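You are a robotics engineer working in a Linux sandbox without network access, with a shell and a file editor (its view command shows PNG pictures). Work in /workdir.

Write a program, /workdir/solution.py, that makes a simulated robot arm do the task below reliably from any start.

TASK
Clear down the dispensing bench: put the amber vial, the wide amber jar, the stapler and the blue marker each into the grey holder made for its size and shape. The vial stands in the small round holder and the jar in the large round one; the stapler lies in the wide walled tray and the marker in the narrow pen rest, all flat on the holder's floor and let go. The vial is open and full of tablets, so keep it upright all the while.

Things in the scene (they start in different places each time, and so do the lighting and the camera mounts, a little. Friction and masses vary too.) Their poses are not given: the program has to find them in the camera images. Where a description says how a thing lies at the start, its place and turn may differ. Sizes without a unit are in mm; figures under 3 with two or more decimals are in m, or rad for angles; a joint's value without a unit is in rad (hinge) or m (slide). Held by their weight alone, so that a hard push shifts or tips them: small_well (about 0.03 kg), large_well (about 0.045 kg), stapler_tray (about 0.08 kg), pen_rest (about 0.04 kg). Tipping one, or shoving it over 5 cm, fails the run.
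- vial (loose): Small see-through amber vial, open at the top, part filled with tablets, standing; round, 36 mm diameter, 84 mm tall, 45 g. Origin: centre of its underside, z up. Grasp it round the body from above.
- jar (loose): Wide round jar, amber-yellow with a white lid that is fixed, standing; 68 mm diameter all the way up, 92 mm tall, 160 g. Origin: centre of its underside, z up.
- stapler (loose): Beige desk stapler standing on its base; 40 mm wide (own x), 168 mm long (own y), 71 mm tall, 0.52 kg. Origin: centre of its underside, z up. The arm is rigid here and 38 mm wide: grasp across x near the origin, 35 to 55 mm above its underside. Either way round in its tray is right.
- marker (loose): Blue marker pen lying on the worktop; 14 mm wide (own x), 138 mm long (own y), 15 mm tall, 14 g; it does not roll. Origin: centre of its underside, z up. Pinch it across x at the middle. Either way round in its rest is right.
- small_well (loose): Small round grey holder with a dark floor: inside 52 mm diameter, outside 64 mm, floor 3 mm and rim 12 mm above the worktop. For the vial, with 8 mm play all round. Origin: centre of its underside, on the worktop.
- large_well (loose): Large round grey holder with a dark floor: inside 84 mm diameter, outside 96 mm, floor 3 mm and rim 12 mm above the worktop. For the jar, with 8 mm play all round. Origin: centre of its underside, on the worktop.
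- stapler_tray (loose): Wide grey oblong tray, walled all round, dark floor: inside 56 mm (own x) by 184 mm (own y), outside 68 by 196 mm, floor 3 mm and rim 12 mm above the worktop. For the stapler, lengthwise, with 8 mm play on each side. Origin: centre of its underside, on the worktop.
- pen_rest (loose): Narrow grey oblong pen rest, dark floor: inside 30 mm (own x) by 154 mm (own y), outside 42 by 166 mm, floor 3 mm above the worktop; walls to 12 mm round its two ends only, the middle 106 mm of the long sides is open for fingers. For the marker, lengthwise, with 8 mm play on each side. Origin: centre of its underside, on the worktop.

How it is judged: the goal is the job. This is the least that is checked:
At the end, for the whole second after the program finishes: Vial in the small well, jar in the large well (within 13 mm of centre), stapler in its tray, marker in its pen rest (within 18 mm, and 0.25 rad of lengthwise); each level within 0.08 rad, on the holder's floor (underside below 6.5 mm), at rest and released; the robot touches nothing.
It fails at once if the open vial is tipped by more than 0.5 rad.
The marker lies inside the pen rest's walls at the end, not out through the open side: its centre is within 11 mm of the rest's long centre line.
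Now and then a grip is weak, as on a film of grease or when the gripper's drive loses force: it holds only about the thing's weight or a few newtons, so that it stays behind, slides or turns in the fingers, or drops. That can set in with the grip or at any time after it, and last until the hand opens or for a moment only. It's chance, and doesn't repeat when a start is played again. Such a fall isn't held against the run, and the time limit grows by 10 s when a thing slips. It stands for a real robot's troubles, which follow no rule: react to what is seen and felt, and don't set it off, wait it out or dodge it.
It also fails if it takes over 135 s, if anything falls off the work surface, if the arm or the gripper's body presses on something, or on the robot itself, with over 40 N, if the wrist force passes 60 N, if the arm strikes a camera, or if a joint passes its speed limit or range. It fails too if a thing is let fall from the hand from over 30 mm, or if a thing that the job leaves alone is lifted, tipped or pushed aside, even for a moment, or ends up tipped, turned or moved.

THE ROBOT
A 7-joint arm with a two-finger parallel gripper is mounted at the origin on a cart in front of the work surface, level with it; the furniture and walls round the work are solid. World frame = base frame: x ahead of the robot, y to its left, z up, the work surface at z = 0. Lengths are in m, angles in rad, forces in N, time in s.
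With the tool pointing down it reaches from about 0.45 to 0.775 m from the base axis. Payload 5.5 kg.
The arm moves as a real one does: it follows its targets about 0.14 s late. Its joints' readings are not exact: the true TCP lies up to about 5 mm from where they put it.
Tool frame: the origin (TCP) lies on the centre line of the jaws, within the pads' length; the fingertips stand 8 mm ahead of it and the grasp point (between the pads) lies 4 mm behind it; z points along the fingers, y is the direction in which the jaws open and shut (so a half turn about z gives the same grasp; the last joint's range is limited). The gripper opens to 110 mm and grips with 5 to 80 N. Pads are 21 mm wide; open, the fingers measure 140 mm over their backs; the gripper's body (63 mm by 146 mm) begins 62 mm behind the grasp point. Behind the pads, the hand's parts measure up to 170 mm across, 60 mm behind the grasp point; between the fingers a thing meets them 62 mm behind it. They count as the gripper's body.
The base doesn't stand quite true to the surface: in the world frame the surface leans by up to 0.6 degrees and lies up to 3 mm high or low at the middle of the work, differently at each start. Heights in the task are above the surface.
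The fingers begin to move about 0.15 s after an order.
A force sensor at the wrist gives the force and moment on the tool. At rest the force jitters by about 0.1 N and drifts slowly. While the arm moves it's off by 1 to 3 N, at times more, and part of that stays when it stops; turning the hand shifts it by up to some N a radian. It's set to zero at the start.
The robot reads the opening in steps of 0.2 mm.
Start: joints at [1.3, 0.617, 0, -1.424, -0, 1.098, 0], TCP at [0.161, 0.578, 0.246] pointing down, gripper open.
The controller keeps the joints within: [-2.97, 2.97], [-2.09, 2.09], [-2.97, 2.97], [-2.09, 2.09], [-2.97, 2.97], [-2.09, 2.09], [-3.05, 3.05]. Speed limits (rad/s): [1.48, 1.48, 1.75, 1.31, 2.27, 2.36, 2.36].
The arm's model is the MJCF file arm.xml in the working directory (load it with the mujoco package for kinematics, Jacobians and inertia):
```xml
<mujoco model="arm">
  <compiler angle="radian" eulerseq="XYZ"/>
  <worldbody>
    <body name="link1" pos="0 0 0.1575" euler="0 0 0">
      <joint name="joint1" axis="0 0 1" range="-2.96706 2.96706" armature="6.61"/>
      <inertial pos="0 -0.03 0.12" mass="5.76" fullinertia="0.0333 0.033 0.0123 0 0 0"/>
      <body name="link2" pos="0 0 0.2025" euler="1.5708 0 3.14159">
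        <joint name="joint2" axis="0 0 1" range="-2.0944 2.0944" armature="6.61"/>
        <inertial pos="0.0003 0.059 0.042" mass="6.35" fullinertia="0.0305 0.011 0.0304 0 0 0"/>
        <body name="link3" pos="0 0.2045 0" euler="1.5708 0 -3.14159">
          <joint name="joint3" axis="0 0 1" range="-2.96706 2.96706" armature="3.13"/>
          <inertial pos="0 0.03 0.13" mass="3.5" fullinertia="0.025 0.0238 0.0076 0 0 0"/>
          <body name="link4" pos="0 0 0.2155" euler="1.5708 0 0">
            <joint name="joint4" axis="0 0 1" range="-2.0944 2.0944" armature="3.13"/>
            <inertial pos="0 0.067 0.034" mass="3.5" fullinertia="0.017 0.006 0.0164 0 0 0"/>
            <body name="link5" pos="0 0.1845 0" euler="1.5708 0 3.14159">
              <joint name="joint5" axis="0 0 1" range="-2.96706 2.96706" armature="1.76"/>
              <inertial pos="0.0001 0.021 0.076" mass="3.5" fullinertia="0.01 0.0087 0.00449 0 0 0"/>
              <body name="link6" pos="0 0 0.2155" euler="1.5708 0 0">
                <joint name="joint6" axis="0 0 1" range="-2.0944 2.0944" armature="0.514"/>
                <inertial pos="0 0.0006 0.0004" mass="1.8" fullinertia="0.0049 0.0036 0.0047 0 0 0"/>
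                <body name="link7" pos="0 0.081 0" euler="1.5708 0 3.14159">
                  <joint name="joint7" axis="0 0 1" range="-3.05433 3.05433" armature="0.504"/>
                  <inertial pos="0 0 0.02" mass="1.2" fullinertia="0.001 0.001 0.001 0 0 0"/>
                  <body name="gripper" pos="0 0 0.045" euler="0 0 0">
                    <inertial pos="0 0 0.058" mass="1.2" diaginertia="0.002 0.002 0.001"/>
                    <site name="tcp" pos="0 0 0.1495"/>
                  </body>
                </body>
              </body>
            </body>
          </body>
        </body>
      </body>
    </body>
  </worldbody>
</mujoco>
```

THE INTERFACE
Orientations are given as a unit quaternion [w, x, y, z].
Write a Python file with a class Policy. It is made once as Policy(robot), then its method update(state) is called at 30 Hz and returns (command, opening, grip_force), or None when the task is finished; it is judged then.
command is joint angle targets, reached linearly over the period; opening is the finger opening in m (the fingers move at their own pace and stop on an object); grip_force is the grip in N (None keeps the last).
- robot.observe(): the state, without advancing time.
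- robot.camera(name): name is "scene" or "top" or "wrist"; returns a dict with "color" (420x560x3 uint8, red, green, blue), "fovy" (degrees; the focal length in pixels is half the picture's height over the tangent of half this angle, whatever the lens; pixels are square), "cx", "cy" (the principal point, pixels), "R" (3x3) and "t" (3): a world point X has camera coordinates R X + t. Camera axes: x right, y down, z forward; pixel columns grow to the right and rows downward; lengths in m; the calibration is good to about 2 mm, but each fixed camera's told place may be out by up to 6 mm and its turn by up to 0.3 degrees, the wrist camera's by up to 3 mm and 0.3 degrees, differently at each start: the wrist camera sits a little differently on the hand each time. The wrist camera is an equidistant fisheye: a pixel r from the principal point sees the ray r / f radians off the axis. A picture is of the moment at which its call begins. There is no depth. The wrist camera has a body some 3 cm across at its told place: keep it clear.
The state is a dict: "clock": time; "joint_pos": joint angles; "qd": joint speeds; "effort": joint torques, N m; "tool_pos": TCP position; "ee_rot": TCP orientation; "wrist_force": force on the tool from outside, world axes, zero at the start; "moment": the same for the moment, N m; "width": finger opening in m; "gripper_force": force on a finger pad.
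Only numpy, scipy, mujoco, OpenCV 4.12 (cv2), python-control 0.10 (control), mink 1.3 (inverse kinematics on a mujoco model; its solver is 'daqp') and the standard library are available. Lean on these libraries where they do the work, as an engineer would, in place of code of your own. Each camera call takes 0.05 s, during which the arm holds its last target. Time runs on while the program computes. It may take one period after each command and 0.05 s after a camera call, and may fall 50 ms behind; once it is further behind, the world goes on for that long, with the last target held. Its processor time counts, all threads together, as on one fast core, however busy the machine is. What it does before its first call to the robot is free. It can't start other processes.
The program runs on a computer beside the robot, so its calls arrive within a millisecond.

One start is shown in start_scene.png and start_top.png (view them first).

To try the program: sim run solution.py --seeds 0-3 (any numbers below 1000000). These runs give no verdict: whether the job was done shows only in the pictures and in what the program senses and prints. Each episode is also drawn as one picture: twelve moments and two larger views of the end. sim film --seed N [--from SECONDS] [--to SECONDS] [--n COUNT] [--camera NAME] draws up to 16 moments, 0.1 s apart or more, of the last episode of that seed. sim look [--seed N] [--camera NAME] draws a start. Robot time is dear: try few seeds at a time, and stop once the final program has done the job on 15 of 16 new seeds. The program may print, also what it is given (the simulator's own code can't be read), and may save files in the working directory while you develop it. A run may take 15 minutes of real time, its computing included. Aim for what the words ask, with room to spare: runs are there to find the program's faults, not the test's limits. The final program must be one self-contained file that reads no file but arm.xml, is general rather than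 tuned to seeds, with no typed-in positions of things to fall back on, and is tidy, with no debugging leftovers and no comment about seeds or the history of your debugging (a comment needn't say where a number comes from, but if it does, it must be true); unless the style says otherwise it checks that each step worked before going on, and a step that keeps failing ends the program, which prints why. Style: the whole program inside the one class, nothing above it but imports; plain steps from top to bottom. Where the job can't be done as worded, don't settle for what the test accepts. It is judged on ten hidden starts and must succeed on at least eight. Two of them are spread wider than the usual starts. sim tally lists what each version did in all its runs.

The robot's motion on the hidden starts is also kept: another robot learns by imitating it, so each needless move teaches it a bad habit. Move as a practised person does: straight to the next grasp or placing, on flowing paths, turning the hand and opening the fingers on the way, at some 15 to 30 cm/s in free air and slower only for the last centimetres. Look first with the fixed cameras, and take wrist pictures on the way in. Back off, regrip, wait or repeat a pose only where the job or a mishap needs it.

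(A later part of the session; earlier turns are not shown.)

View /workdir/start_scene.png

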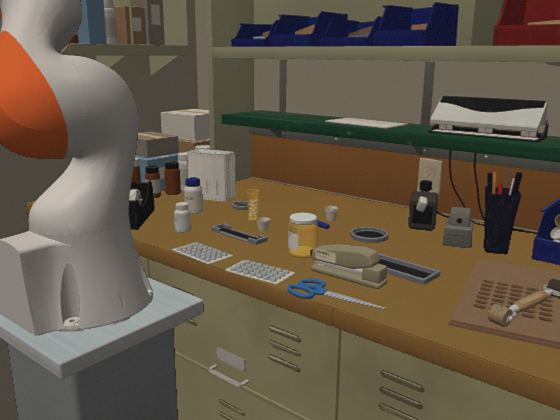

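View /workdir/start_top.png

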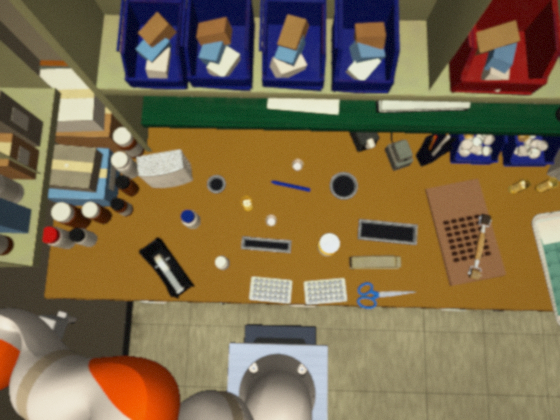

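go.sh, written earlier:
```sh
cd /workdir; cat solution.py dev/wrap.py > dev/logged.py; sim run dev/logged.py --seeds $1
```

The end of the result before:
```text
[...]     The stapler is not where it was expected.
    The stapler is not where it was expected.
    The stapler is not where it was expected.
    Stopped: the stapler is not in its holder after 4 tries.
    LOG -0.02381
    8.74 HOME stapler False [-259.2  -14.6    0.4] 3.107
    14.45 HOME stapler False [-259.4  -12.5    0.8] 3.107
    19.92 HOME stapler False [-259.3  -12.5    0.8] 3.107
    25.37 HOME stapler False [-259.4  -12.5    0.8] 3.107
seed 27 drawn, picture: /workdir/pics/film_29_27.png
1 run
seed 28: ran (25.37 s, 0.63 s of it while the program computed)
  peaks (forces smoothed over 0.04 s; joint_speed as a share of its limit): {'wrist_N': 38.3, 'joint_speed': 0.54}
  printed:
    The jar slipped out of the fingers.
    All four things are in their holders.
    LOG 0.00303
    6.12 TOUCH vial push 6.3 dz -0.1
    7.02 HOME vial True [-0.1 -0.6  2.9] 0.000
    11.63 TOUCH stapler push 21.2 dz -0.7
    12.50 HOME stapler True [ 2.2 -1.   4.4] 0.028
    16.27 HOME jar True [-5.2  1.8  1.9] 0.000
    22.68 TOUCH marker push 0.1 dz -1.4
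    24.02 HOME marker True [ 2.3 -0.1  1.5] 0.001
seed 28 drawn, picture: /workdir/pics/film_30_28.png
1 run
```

```bash
cd /workdir; ls -t dev/log | head -5; python dev/show.py -0.02066 24 40; cp /tmp/m.png /tmp/a.png; python dev/show.py -0.02381 4 13; cp /tmp/m.png /tmp/b.png
```

View /tmp/a.png

View /tmp/b.png

View /workdir/pics/film_28_26.png

```text
0.00303.pkl
-0.02381.pkl
-0.02066.pkl
0.02109.pkl
-0.02992.pkl
24.08 31 fit stapler [688.8 126.3  -2. ] d [-0.8  0.3  0.2 -1.4 -0. ] sd [0.2 0.3 0.7] view 1.00 sup 0.97 h 141
25.10 32 INHAND stapler [688.5 130.5  -7.2] d [-0.3  4.2 -5.2  0.3 71.6] sd [0.3 1.7 1.9] view 0.41 sup 0.85 h 41
27.32 33 INHAND stapler [ 490.8 -233.7  111. ] d [  1.8  10.2  13.7  -0.9 238.9] sd [0.6 4.  5. ] view 0.30 sup 0.45 h 140
27.32 34 fit stapler_tray [ 458.3 -299.5   -1.4] d [0. 0. 0. 0. 0.] sd [2.3 2.3 1.4] view 0.00 sup 0.00 h 140
27.63 35 INHAND stapler [ 468.7 -262.3   47.4] d [  5.1  28.   -4.1   0.1 553.9] sd [0.3 1.3 1.1] view 0.50 sup 0.50 h 95
27.63 36 fit stapler_tray [ 457.1 -299.3   -1.4] d [ -1.3   0.2  -0.  -10.    0. ] sd [0.6 0.8 1.4] view 0.19 sup 1.00 h 95
27.63 TOUCH stapler push 14.9 dz 49.9
27.72 37 INHAND stapler [ 463.5 -279.2   33.8] d [  3.1  16.6  -4.9  -0.2 323.9] sd [0.5 2.4 2.2] view 0.45 sup 0.56 h 82
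27.72 38 fit stapler_tray [ 458.2 -294.4   -1.2] d [ -0.2   5.1   0.1 -11.3   0. ] sd [0.5 0.4 1.4] view 0.35 sup 0.85 h 82
28.63 39 fit stapler [ 462.2 -287.7   38.5] d [ 1.8  8.1 -0.  71.9 -0. ] sd [0.6 0.4 2.1] view 0.79 sup 0.57 h 137
28.63 40 fit stapler_tray [ 455.9 -296.1   -1.2] d [-2.3 -1.7  0.1 12.8 -0. ] sd [0.3 0.7 1.2] view 0.53 sup 0.86 h 137
28.72 41 fit stapler [ 462.2 -287.6   38.6] d [ 1.8  8.2 -0.  72.6 -0. ] sd [0.6 0.4 2.1] view 0.80 sup 0.56 h 139
29.33 42 fit stapler [ 461.1 -287.    38.6] d [ 0.7  8.8  0.  76.3 -0. ] sd [0.5 0.4 2.1] view 1.00 sup 0.45 h 167
31.08 HOME stapler False [-9.5  1.7 -0.2] 0.138
32.44 43 fit stapler [ 455.7 -284.    -0.5] d [ -3.5   3.    0.8 -83.3   0. ] sd [0.3 0.6 1.1] view 1.00 sup 0.65 h 190
32.69 44 fit stapler [ 455.8 -282.2    0.1] d [ -3.4   4.8   1.4 -61.3  -0. ] sd [0.2 0.4 0.8] view 0.89 sup 0.91 h 154
32.91 45 fit stapler [ 454.8 -282.2   -0.3] d [ -1.   -0.   -0.4 -16.7   0. ] sd [0.2 0.4 0.7] view 1.00 sup 0.77 h 123
33.79 46 INHAND stapler [ 454.6 -285.2    4.7] d [ -0.3  -2.9   5.    0.1 -48.3] sd [0.3 1.9 2.5] view 0.45 sup 0.74 h 43
34.24 47 INHAND stapler [ 454.4 -285.7   28.6] d [ -0.3  -2.9   5.    0.2 -46.8] sd [0.3 1.9 2.5] view 0.45 sup 0.72 h 67
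34.24 48 fit stapler_tray [ 455.5 -297.8   -1.2] d [-0.3 -1.7 -0.   0.1 -0. ] sd [0.5 0.6 1.4] view 0.20 sup 0.95 h 67
34.33 49 INHAND stapler [ 454.8 -287.3   39.7] d [ -0.3  -2.8   5.   -0.  -44.6] sd [0.3 1.9 2.6] view 0.45 sup 0.74 h 78
34.33 50 fit stapler_tray [ 455.5 -297.7   -1.2] d [-0.3 -1.6 -0.1  0.3 -0. ] sd [0.4 0.6 1.4] view 0.21 sup 0.95 h 78
35.61 TOUCH stapler push 3.0 dz -2.4
36.81 51 fit stapler [ 455.5 -296.3   -2.8] d [-0.3 -0.3 -1.8 -0.4  0. ] sd [0.2 0.4 0.8] view 1.00 sup 0.81 h 138
36.81 52 fit stapler_tray [ 455.1 -297.6   -0.3] d [-0.8 -1.5  0.9 -0.1  0. ] sd [0.3 0.3 0.9] view 0.62 sup 1.00 h 138
36.81 HOME stapler True [-1.3  0.2 -2.5] -0.000
4.51 5 INHAND stapler [444.   17.4  -0.6] d [ 0.1  1.1 -0.6 -0.4  6.8] sd [0.2 2.3 2.3] view 0.46 sup 0.86 h 43
6.56 6 fit stapler [ 525.5 -126.7    0. ] d [16.   4.3  0.  64.6 -0. ] sd [1.2 9.3 2.1] view 0.89 sup 0.21 h 168
8.74 HOME stapler False [-259.2  -14.6    0.4] 3.107
10.78 7 fit small_well [ 450.8 -164.4   -1.4] d [-5.9 -1.6 -1.4 -0.  -0. ] sd [0.4 0.3 1.5] view 1.00 sup 1.00 h 199
10.78 8 fit stapler [549.2 -99.3  -0.7] d [  3.3   4.3  -0.1 -21.5  -0. ] sd [0.3 0.8 1.4] view 0.80 sup 0.57 h 199
11.00 9 fit stapler [ 549.1 -102.3   -1. ] d [  3.2   1.4  -0.3 -21.7   0. ] sd [0.2 0.8 1.3] view 0.96 sup 0.54 h 170
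11.28 10 fit stapler [549.9 -98.1  -1.3] d [  4.    5.6  -0.7 -11.8   0. ] sd [0.2 0.7 1.1] view 1.00 sup 0.48 h 126
12.23 11 fit stapler [549.9 -97.7  -1.2] d [  4.    6.   -0.5 -10.6   0. ] sd [0.3 0.9 1.5] view 1.00 sup 0.50 h 168
```

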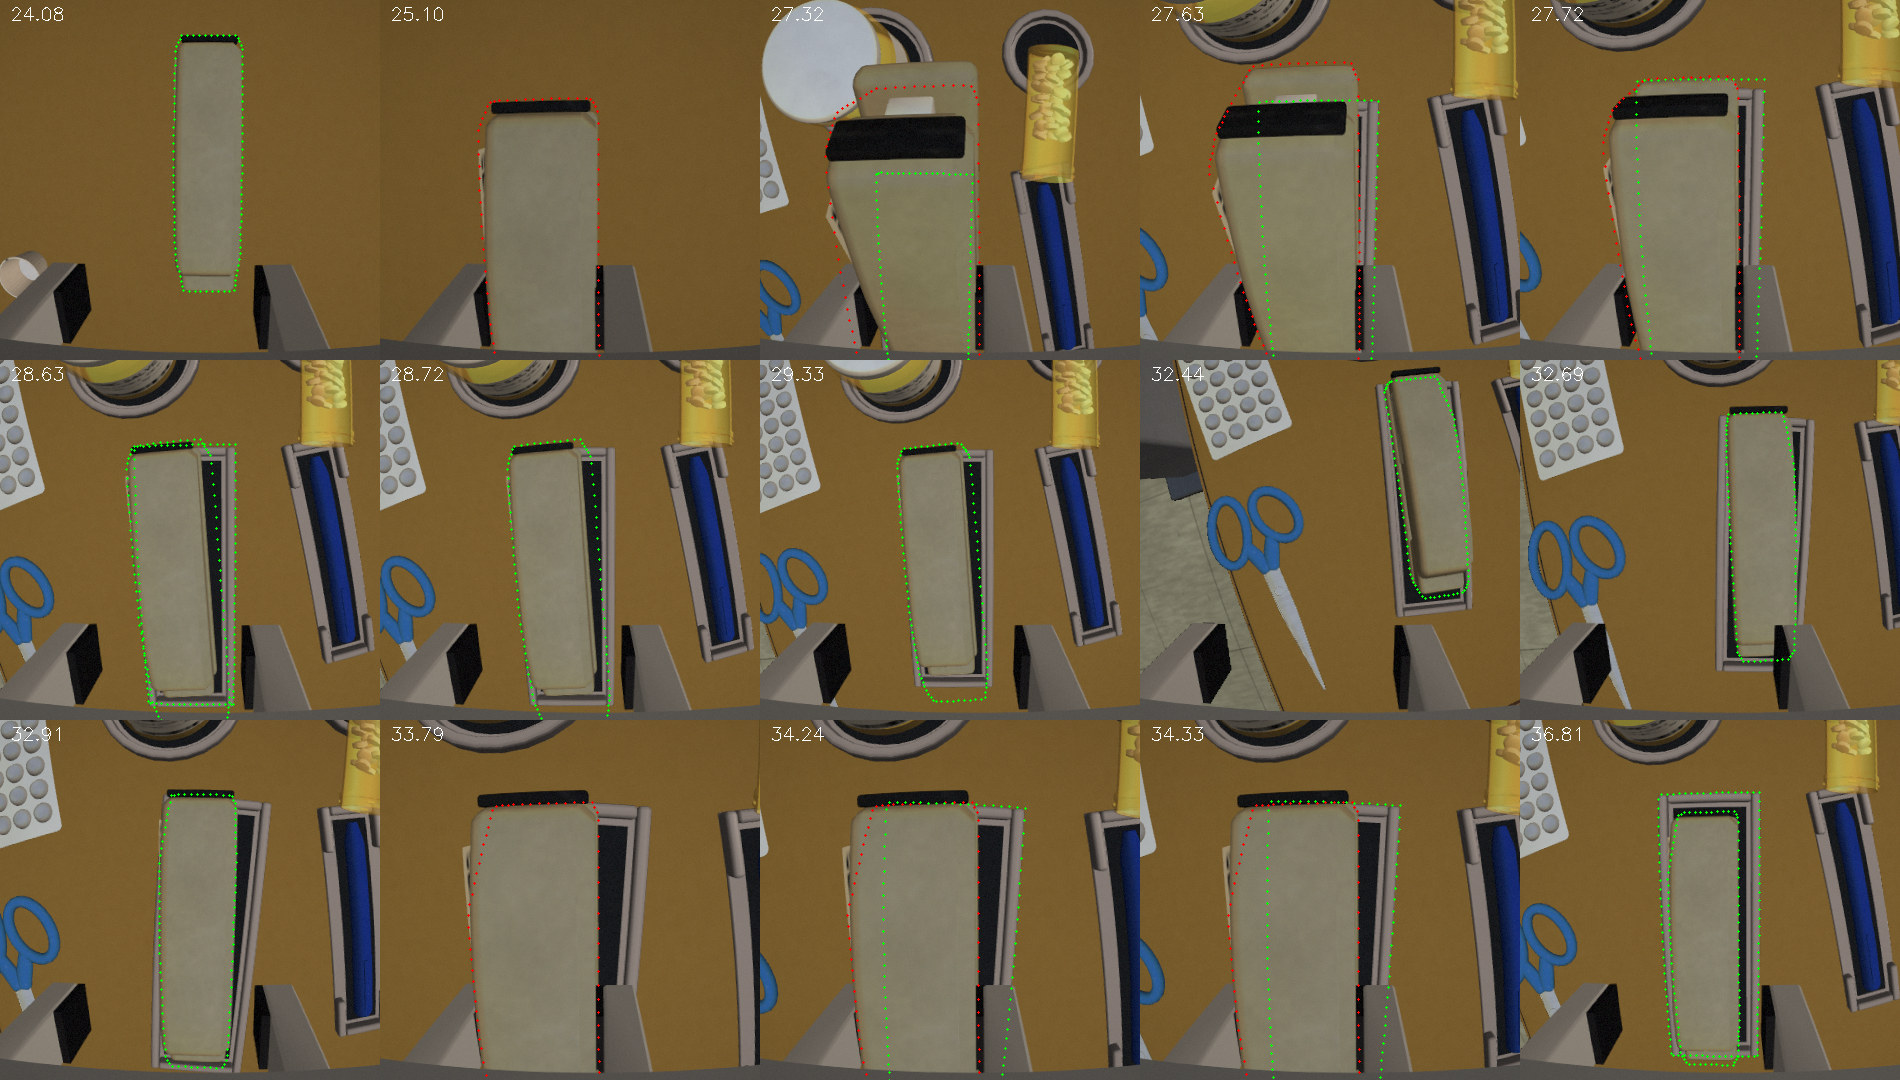

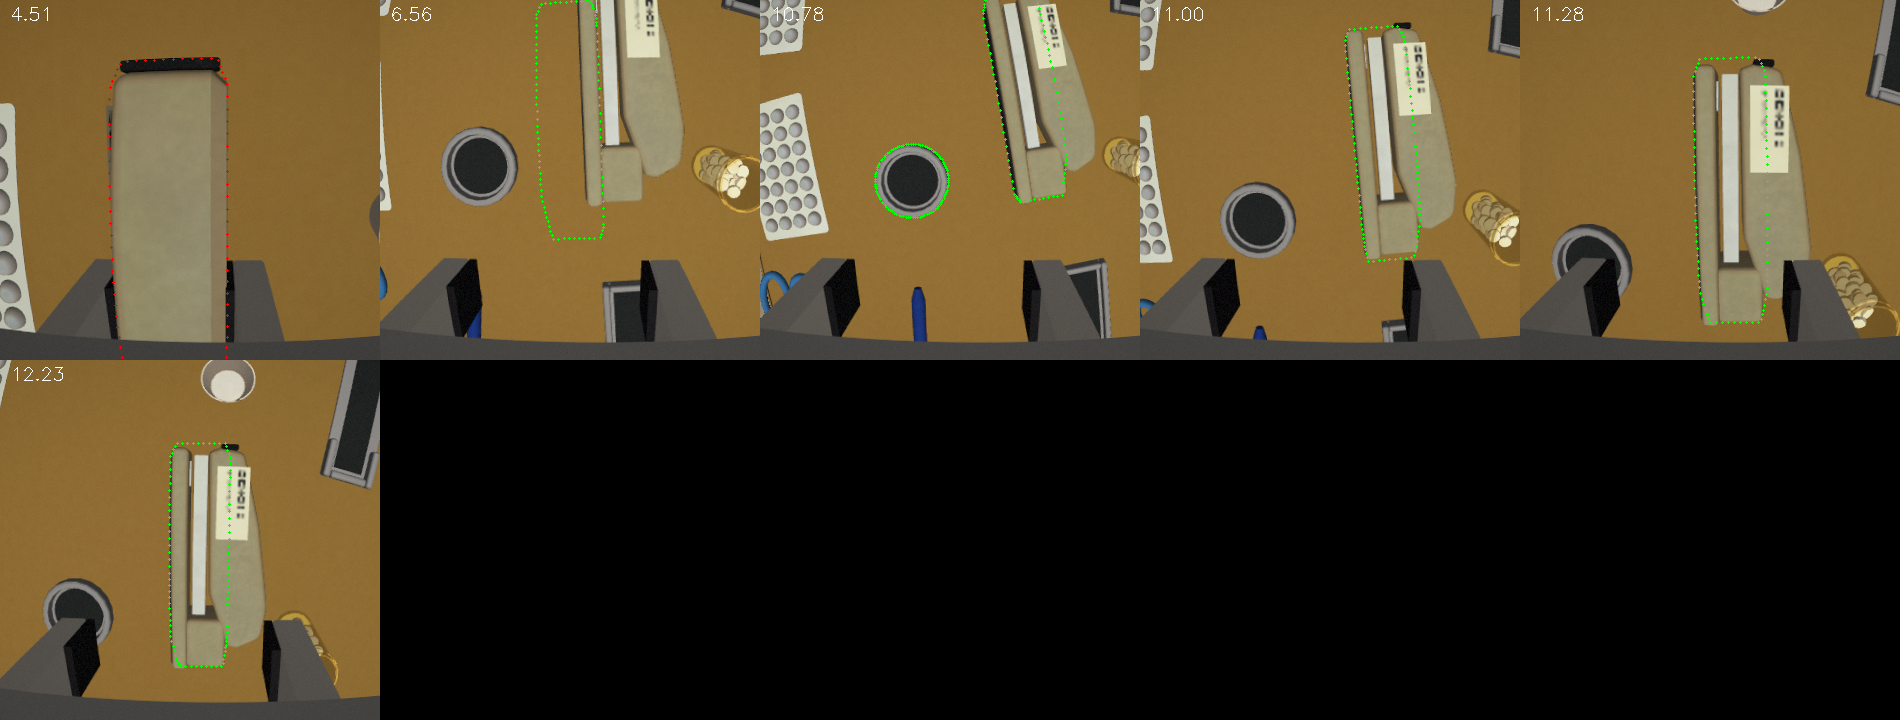

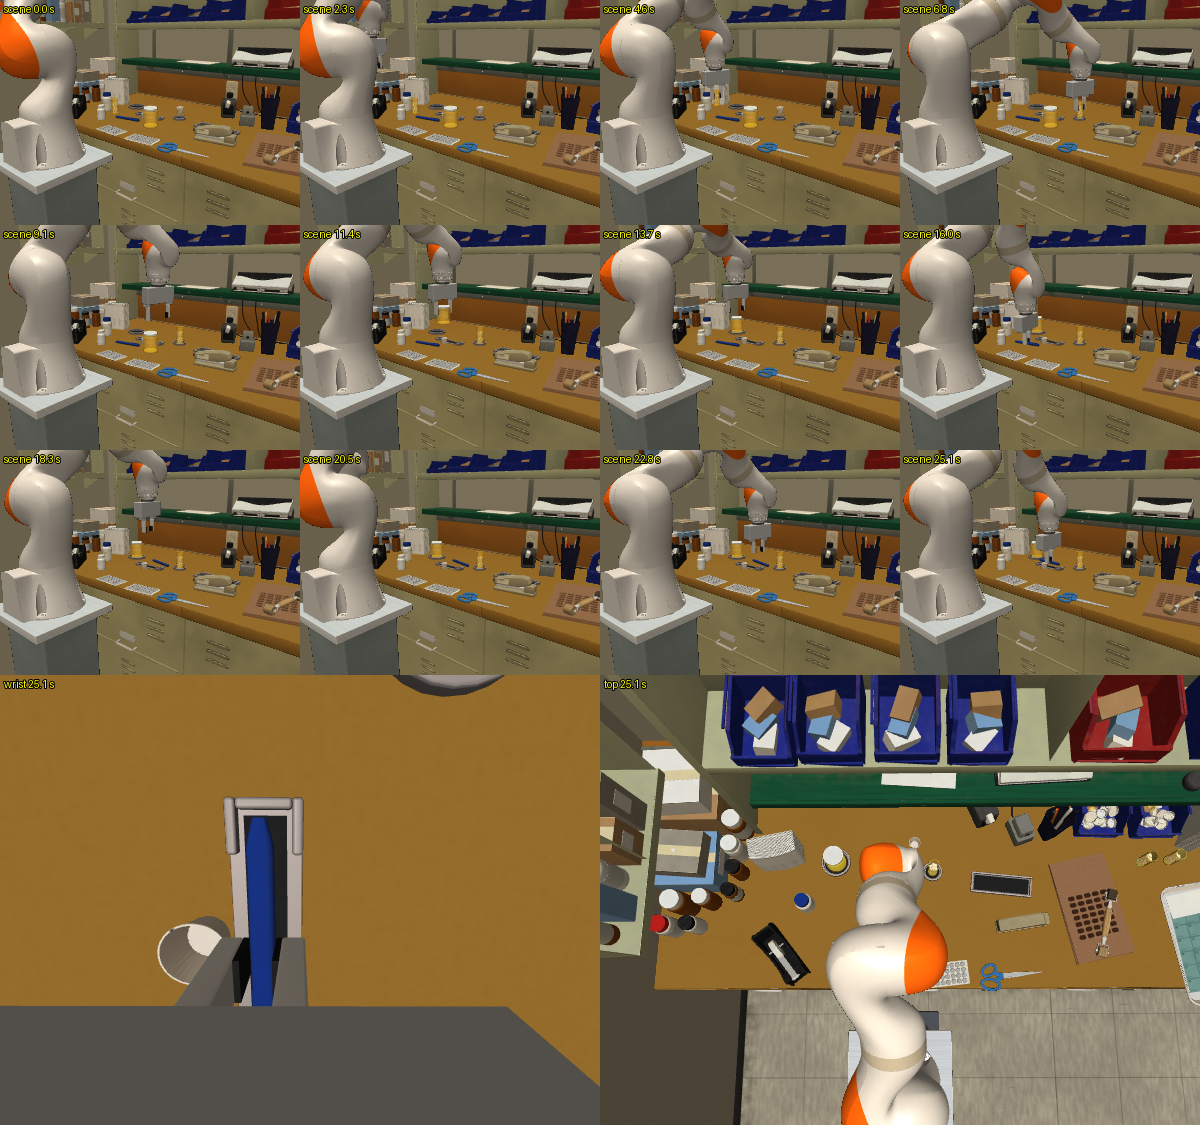

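```bash
cd /workdir; sim film --seed 26 --from 16.5 --to 25.1 --n 12 --camera wrist; cp $(ls -t pics/* | head -1) /tmp/a.png; sh dev/go.sh 26; python dev/show.py $(ls -t dev/log | head -1 | sed s/.pkl//); cat > dev/com.py <<'E'
import pickle,glob,numpy as np
for fn in sorted(glob.glob('dev/log/*')):
    T=pickle.load(open(fn,'rb'))[0];m=(T[:,19]>0)&(abs(T[:,17]-.038)<.001)
    i=np.where(m)[0]
    if len(i)<30: continue
    My=-np.sin(T[:,4])*T[:,14]+np.cos(T[:,4])*T[:,15]
    j=i[np.argmax(T[i,13])]
    print(fn,'yaw %.2f'%T[i[0],4],'My %.3f'%(np.median(My[j-8:j-3])-np.median(My[i[0]-6:i[0]-2])),'after %.3f'%(np.median(My[j-8:j-3])-np.median(My[j+6:j+11])),'W %.1f'%np.median(T[i,13]))
E
python dev/com.py
```

View /tmp/a.png

View /tmp/m.png

```text
picture: /workdir/pics/part_0_26.png
seed 26: stopped at 17.13 s: the force at the wrist passed 60 N (17.13 s, 0.57 s of it while the program computed)
  peaks (forces smoothed over 0.04 s; joint_speed as a share of its limit): {'wrist_N': 64.65, 'joint_speed': 0.69}
  printed:
    The vial is not seated in its holder.
    The jar is not seated in its holder.
seed 26 drawn, picture: /workdir/pics/film_31_26.png
1 run
0.00 0 fit pads [158.7 579.8 243.9] d [-1.8  1.6 -1.6 -0.  -0. ] sd [0.1 0.2 0.2] view 1.00 sup 0.91 h 246
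2.95 1 fit vial [622.2 251.    0. ] d [0. 0. 0. 0. 0.] sd [8.3 8.3 4.5] view 0.00 sup 0.00 h 203
3.20 2 fit small_well [544.6 204.1  -1.6] d [-4.7 -8.1 -1.6 -0.  -0. ] sd [0.4 0.8 1.7] view 0.84 sup 1.00 h 165
3.20 3 fit vial [615.9 238.   -1.2] d [-1.7 -5.2  0.2 -0.   0. ] sd [0.3 1.  1.8] view 0.78 sup 0.67 h 165
3.48 4 fit vial [616.4 238.2  -1.2] d [0.5 0.2 0.  0.  0. ] sd [0.2 0.6 1.2] view 1.00 sup 0.76 h 124
4.37 5 INHAND vial [616.2 238.6  -5.1] d [-0.2  0.4 -3.9 -0.  -0.2] sd [0.4 1.3 2.6] view 0.24 sup 0.87 h 49
4.95 6 INHAND vial [606.2 233.7  34.8] d [-0.2  0.3 -3.9  0.  -0.2] sd [0.4 1.3 2.6] view 0.25 sup 0.88 h 89
4.95 7 fit small_well [544.7 204.2  -1.8] d [ 0.2  0.1 -0.1 -0.   0. ] sd [0.5 0.4 1.2] view 0.66 sup 1.00 h 89
5.37 8 INHAND vial [553.9 208.9  40.2] d [-0.2  0.4 -3.5 -0.  -0.2] sd [0.4 1.3 2.6] view 0.24 sup 0.87 h 94
5.37 9 fit small_well [546.1 203.8  -1.1] d [ 1.4 -0.4  0.7  0.   0. ] sd [0.2 0.3 1. ] view 0.64 sup 1.00 h 94
6.12 TOUCH vial push 6.3 dz -0.1
7.02 10 fit vial [545.9 204.2   2. ] d [-0.4  0.3  0.5 -0.  -0. ] sd [0.2 0.5 1.1] view 1.00 sup 0.81 h 123
7.02 11 fit small_well [546.5 204.3  -1. ] d [ 0.4  0.4  0.2  0.  -0. ] sd [0.2 0.3 1. ] view 0.67 sup 1.00 h 123
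7.02 HOME vial True [-0.1 -0.6  2.9] 0.000
7.50 12 fit stapler [652.1  40.8  -0.9] d [ -8.6   0.8  -0.1 -32.2  -0. ] sd [0.5 0.6 1.8] view 0.43 sup 0.95 h 149
7.72 13 fit stapler [653.1  41.5  -0.8] d [ 1.   0.6  0.1 -0.2 -0. ] sd [0.3 0.4 1.5] view 0.59 sup 0.98 h 141
8.73 14 INHAND stapler [653.7  45.   -0.9] d [ 0.5  3.5 -0.1 -1.  64.3] sd [0.3 1.5 1.7] view 0.45 sup 0.93 h 42
10.52 15 INHAND stapler [ 530.6 -186.    99.7] d [ 0.5  3.3 -0.  -1.  61.1] sd [0.3 1.5 1.7] view 0.45 sup 0.93 h 143
10.52 16 fit stapler_tray [ 500.1 -244.4   -0.7] d [0. 0. 0. 0. 0.] sd [3.8 3.8 3.1] view 0.00 sup 0.00 h 143
10.83 17 INHAND stapler [ 505.7 -231.9   52.6] d [ 0.6  3.3  0.1 -0.8 60.1] sd [0.3 1.4 1.7] view 0.45 sup 0.93 h 96
10.83 18 fit stapler_tray [ 501.4 -240.6   -0.3] d [  1.3   3.8   0.4 -30.    0. ] sd [0.5 0.8 3.1] view 0.22 sup 1.00 h 96
10.98 19 INHAND stapler [ 501.4 -239.2   32.2] d [ 0.6  3.5  0.  -0.9 62.9] sd [0.3 1.5 1.7] view 0.45 sup 0.93 h 75
10.98 20 fit stapler_tray [ 501.5 -240.6   -0.1] d [  1.4   3.8   0.5 -31.1   0. ] sd [0.5 0.7 3.1] view 0.24 sup 1.00 h 75
11.63 TOUCH stapler push 21.2 dz -0.7
12.50 21 fit stapler [ 500.4 -242.3    4. ] d [ 0.4  2.   2.5 -1.6  0. ] sd [0.3 0.3 1.3] view 0.73 sup 0.93 h 111
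12.50 22 fit stapler_tray [ 501.6 -240.2   -0.4] d [  1.5   4.2   0.2 -29.5   0. ] sd [0.3 0.3 1.2] view 0.48 sup 1.00 h 111
12.50 HOME stapler True [ 2.2 -1.   4.4] 0.028
12.82 23 fit jar [ 615.2 -134.4    0.5] d [ 1.3 -1.8  1.1  0.   0. ] sd [0.2 0.1 0.6] view 1.00 sup 1.00 h 146
13.07 24 fit large_well [526.5 -65.9   0.5] d [ 1.1  3.   1.  -0.   0. ] sd [0.3 0.2 0.7] view 1.00 sup 1.00 h 148
13.07 25 fit jar [ 614.8 -133.5    0.4] d [-0.4  0.9 -0.1 -0.  -0. ] sd [0.1 0.2 0.5] view 1.00 sup 1.00 h 148
14.12 26 INHAND jar [ 614.9 -133.9   -1.3] d [ 0.1 -0.4 -1.7  0.   0.2] sd [0.3 0.8 2.3] view 0.29 sup 1.00 h 55
14.87 27 INHAND jar [ 581.9 -108.2   47.5] d [ 0.2 -0.3 -1.5 -0.   0.2] sd [0.3 0.9 2.3] view 0.28 sup 1.00 h 104
14.87 28 fit large_well [525.4 -66.6   0.5] d [-1.1 -0.8  0.   0.   0. ] sd [0.3 0.2 0.7] view 0.75 sup 1.00 h 104
15.22 29 INHAND jar [534.1 -67.6  12.7] d [ -0.4   5.2 -31.4   0.   -2.1] sd [0.4 0.6 1.7] view 0.58 sup 0.57 h 100
15.22 30 fit large_well [525.4 -68.2   0.7] d [ 0.  -1.5  0.2 -0.   0. ] sd [0.3 0.2 0.8] view 0.53 sup 1.00 h 100
16.27 31 fit jar [527.5 -63.1   2.5] d [-2.1  6.2  2.6 -0.  -0. ] sd [0.2 0.3 0.8] view 1.00 sup 1.00 h 168
16.27 HOME jar True [-5.2  1.8  1.9] 0.000
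16.95 32 fit marker [416.4  64.6  -0.3] d [  0.4   5.4   0.  -13.3  -0. ] sd [0.2 0.6 0.1] view 1.00 sup 0.96 h 188
17.20 33 fit marker [415.7  63.6  -0.3] d [-0.7 -1.   0.  -1.1 -0. ] sd [0.2 0.6 0.1] view 1.00 sup 0.96 h 188
21.52 34 fit pen_rest [ 400.7 -428.8    0.8] d [-1.1 -0.6  0.2 18.6  0. ] sd [1.7 1.  1.9] view 0.14 sup 0.92 h 110
21.87 35 fit pen_rest [ 401.6 -429.9    0.9] d [-0.2 -1.7  0.4 -5.2  0. ] sd [0.5 0.4 1.5] view 0.39 sup 1.00 h 68
22.68 TOUCH marker push 0.1 dz -1.4
24.02 36 fit marker [ 402.2 -431.6    1.8] d [ 0.6 -1.6 -0.3 -1.8 -0. ] sd [0.2 0.8 1.5] view 0.93 sup 0.96 h 138
24.02 37 fit pen_rest [ 401.9 -429.3    0.2] d [ 0.3  0.6 -0.7 -3.2  0. ] sd [0.2 0.3 1. ] view 0.82 sup 1.00 h 138
24.02 HOME marker True [ 2.3 -0.1  1.5] 0.001
dev/log/-0.00201.pkl yaw -1.69 My -0.000 after -0.045 W -3.7
dev/log/-0.00510.pkl yaw -1.42 My -0.001 after -0.036 W -5.9
dev/log/-0.00976.pkl yaw -1.51 My -0.001 after -0.077 W -4.9
dev/log/-0.01459.pkl yaw -1.65 My 0.002 after -0.020 W -4.4
dev/log/-0.01540.pkl yaw -1.43 My 0.040 after 0.050 W -5.7
dev/log/-0.02066.pkl yaw -1.52 My 0.012 after -0.000 W -4.9
dev/log/-0.02992.pkl yaw -1.64 My 0.006 after -0.041 W -5.1
dev/log/0.00303.pkl yaw -1.64 My 0.048 after 0.036 W -6.2
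dev/log/0.00913.pkl yaw -1.38 My 0.001 after -0.055 W -5.5
dev/log/0.01246.pkl yaw -1.63 My 0.037 after 0.029 W -3.6
dev/log/0.01257.pkl yaw -1.55 My 0.020 after 0.015 W -4.2
dev/log/0.01454.pkl yaw -1.86 My 0.014 after 0.045 W -5.8
dev/log/0.01579.pkl yaw -1.73 My 0.023 after 0.026 W -6.4
dev/log/0.01724.pkl yaw -1.27 My 0.054 after 0.062 W -6.2
dev/log/0.01731.pkl yaw -1.47 My 0.059 after 0.055 W -6.4
dev/log/0.01748.pkl yaw -1.37 My 0.048 after 0.046 W -5.0
dev/log/0.02109.pkl yaw -1.57 My 0.034 after 0.036 W -4.1
dev/log/0.02166.pkl yaw -1.63 My 0.001 after -0.029 W -5.0
dev/log/0.02316.pkl yaw -1.44 My 0.042 after 0.042 W -4.8
dev/log/0.02524.pkl yaw -1.45 My 0.028 after 0.033 W -5.5
```

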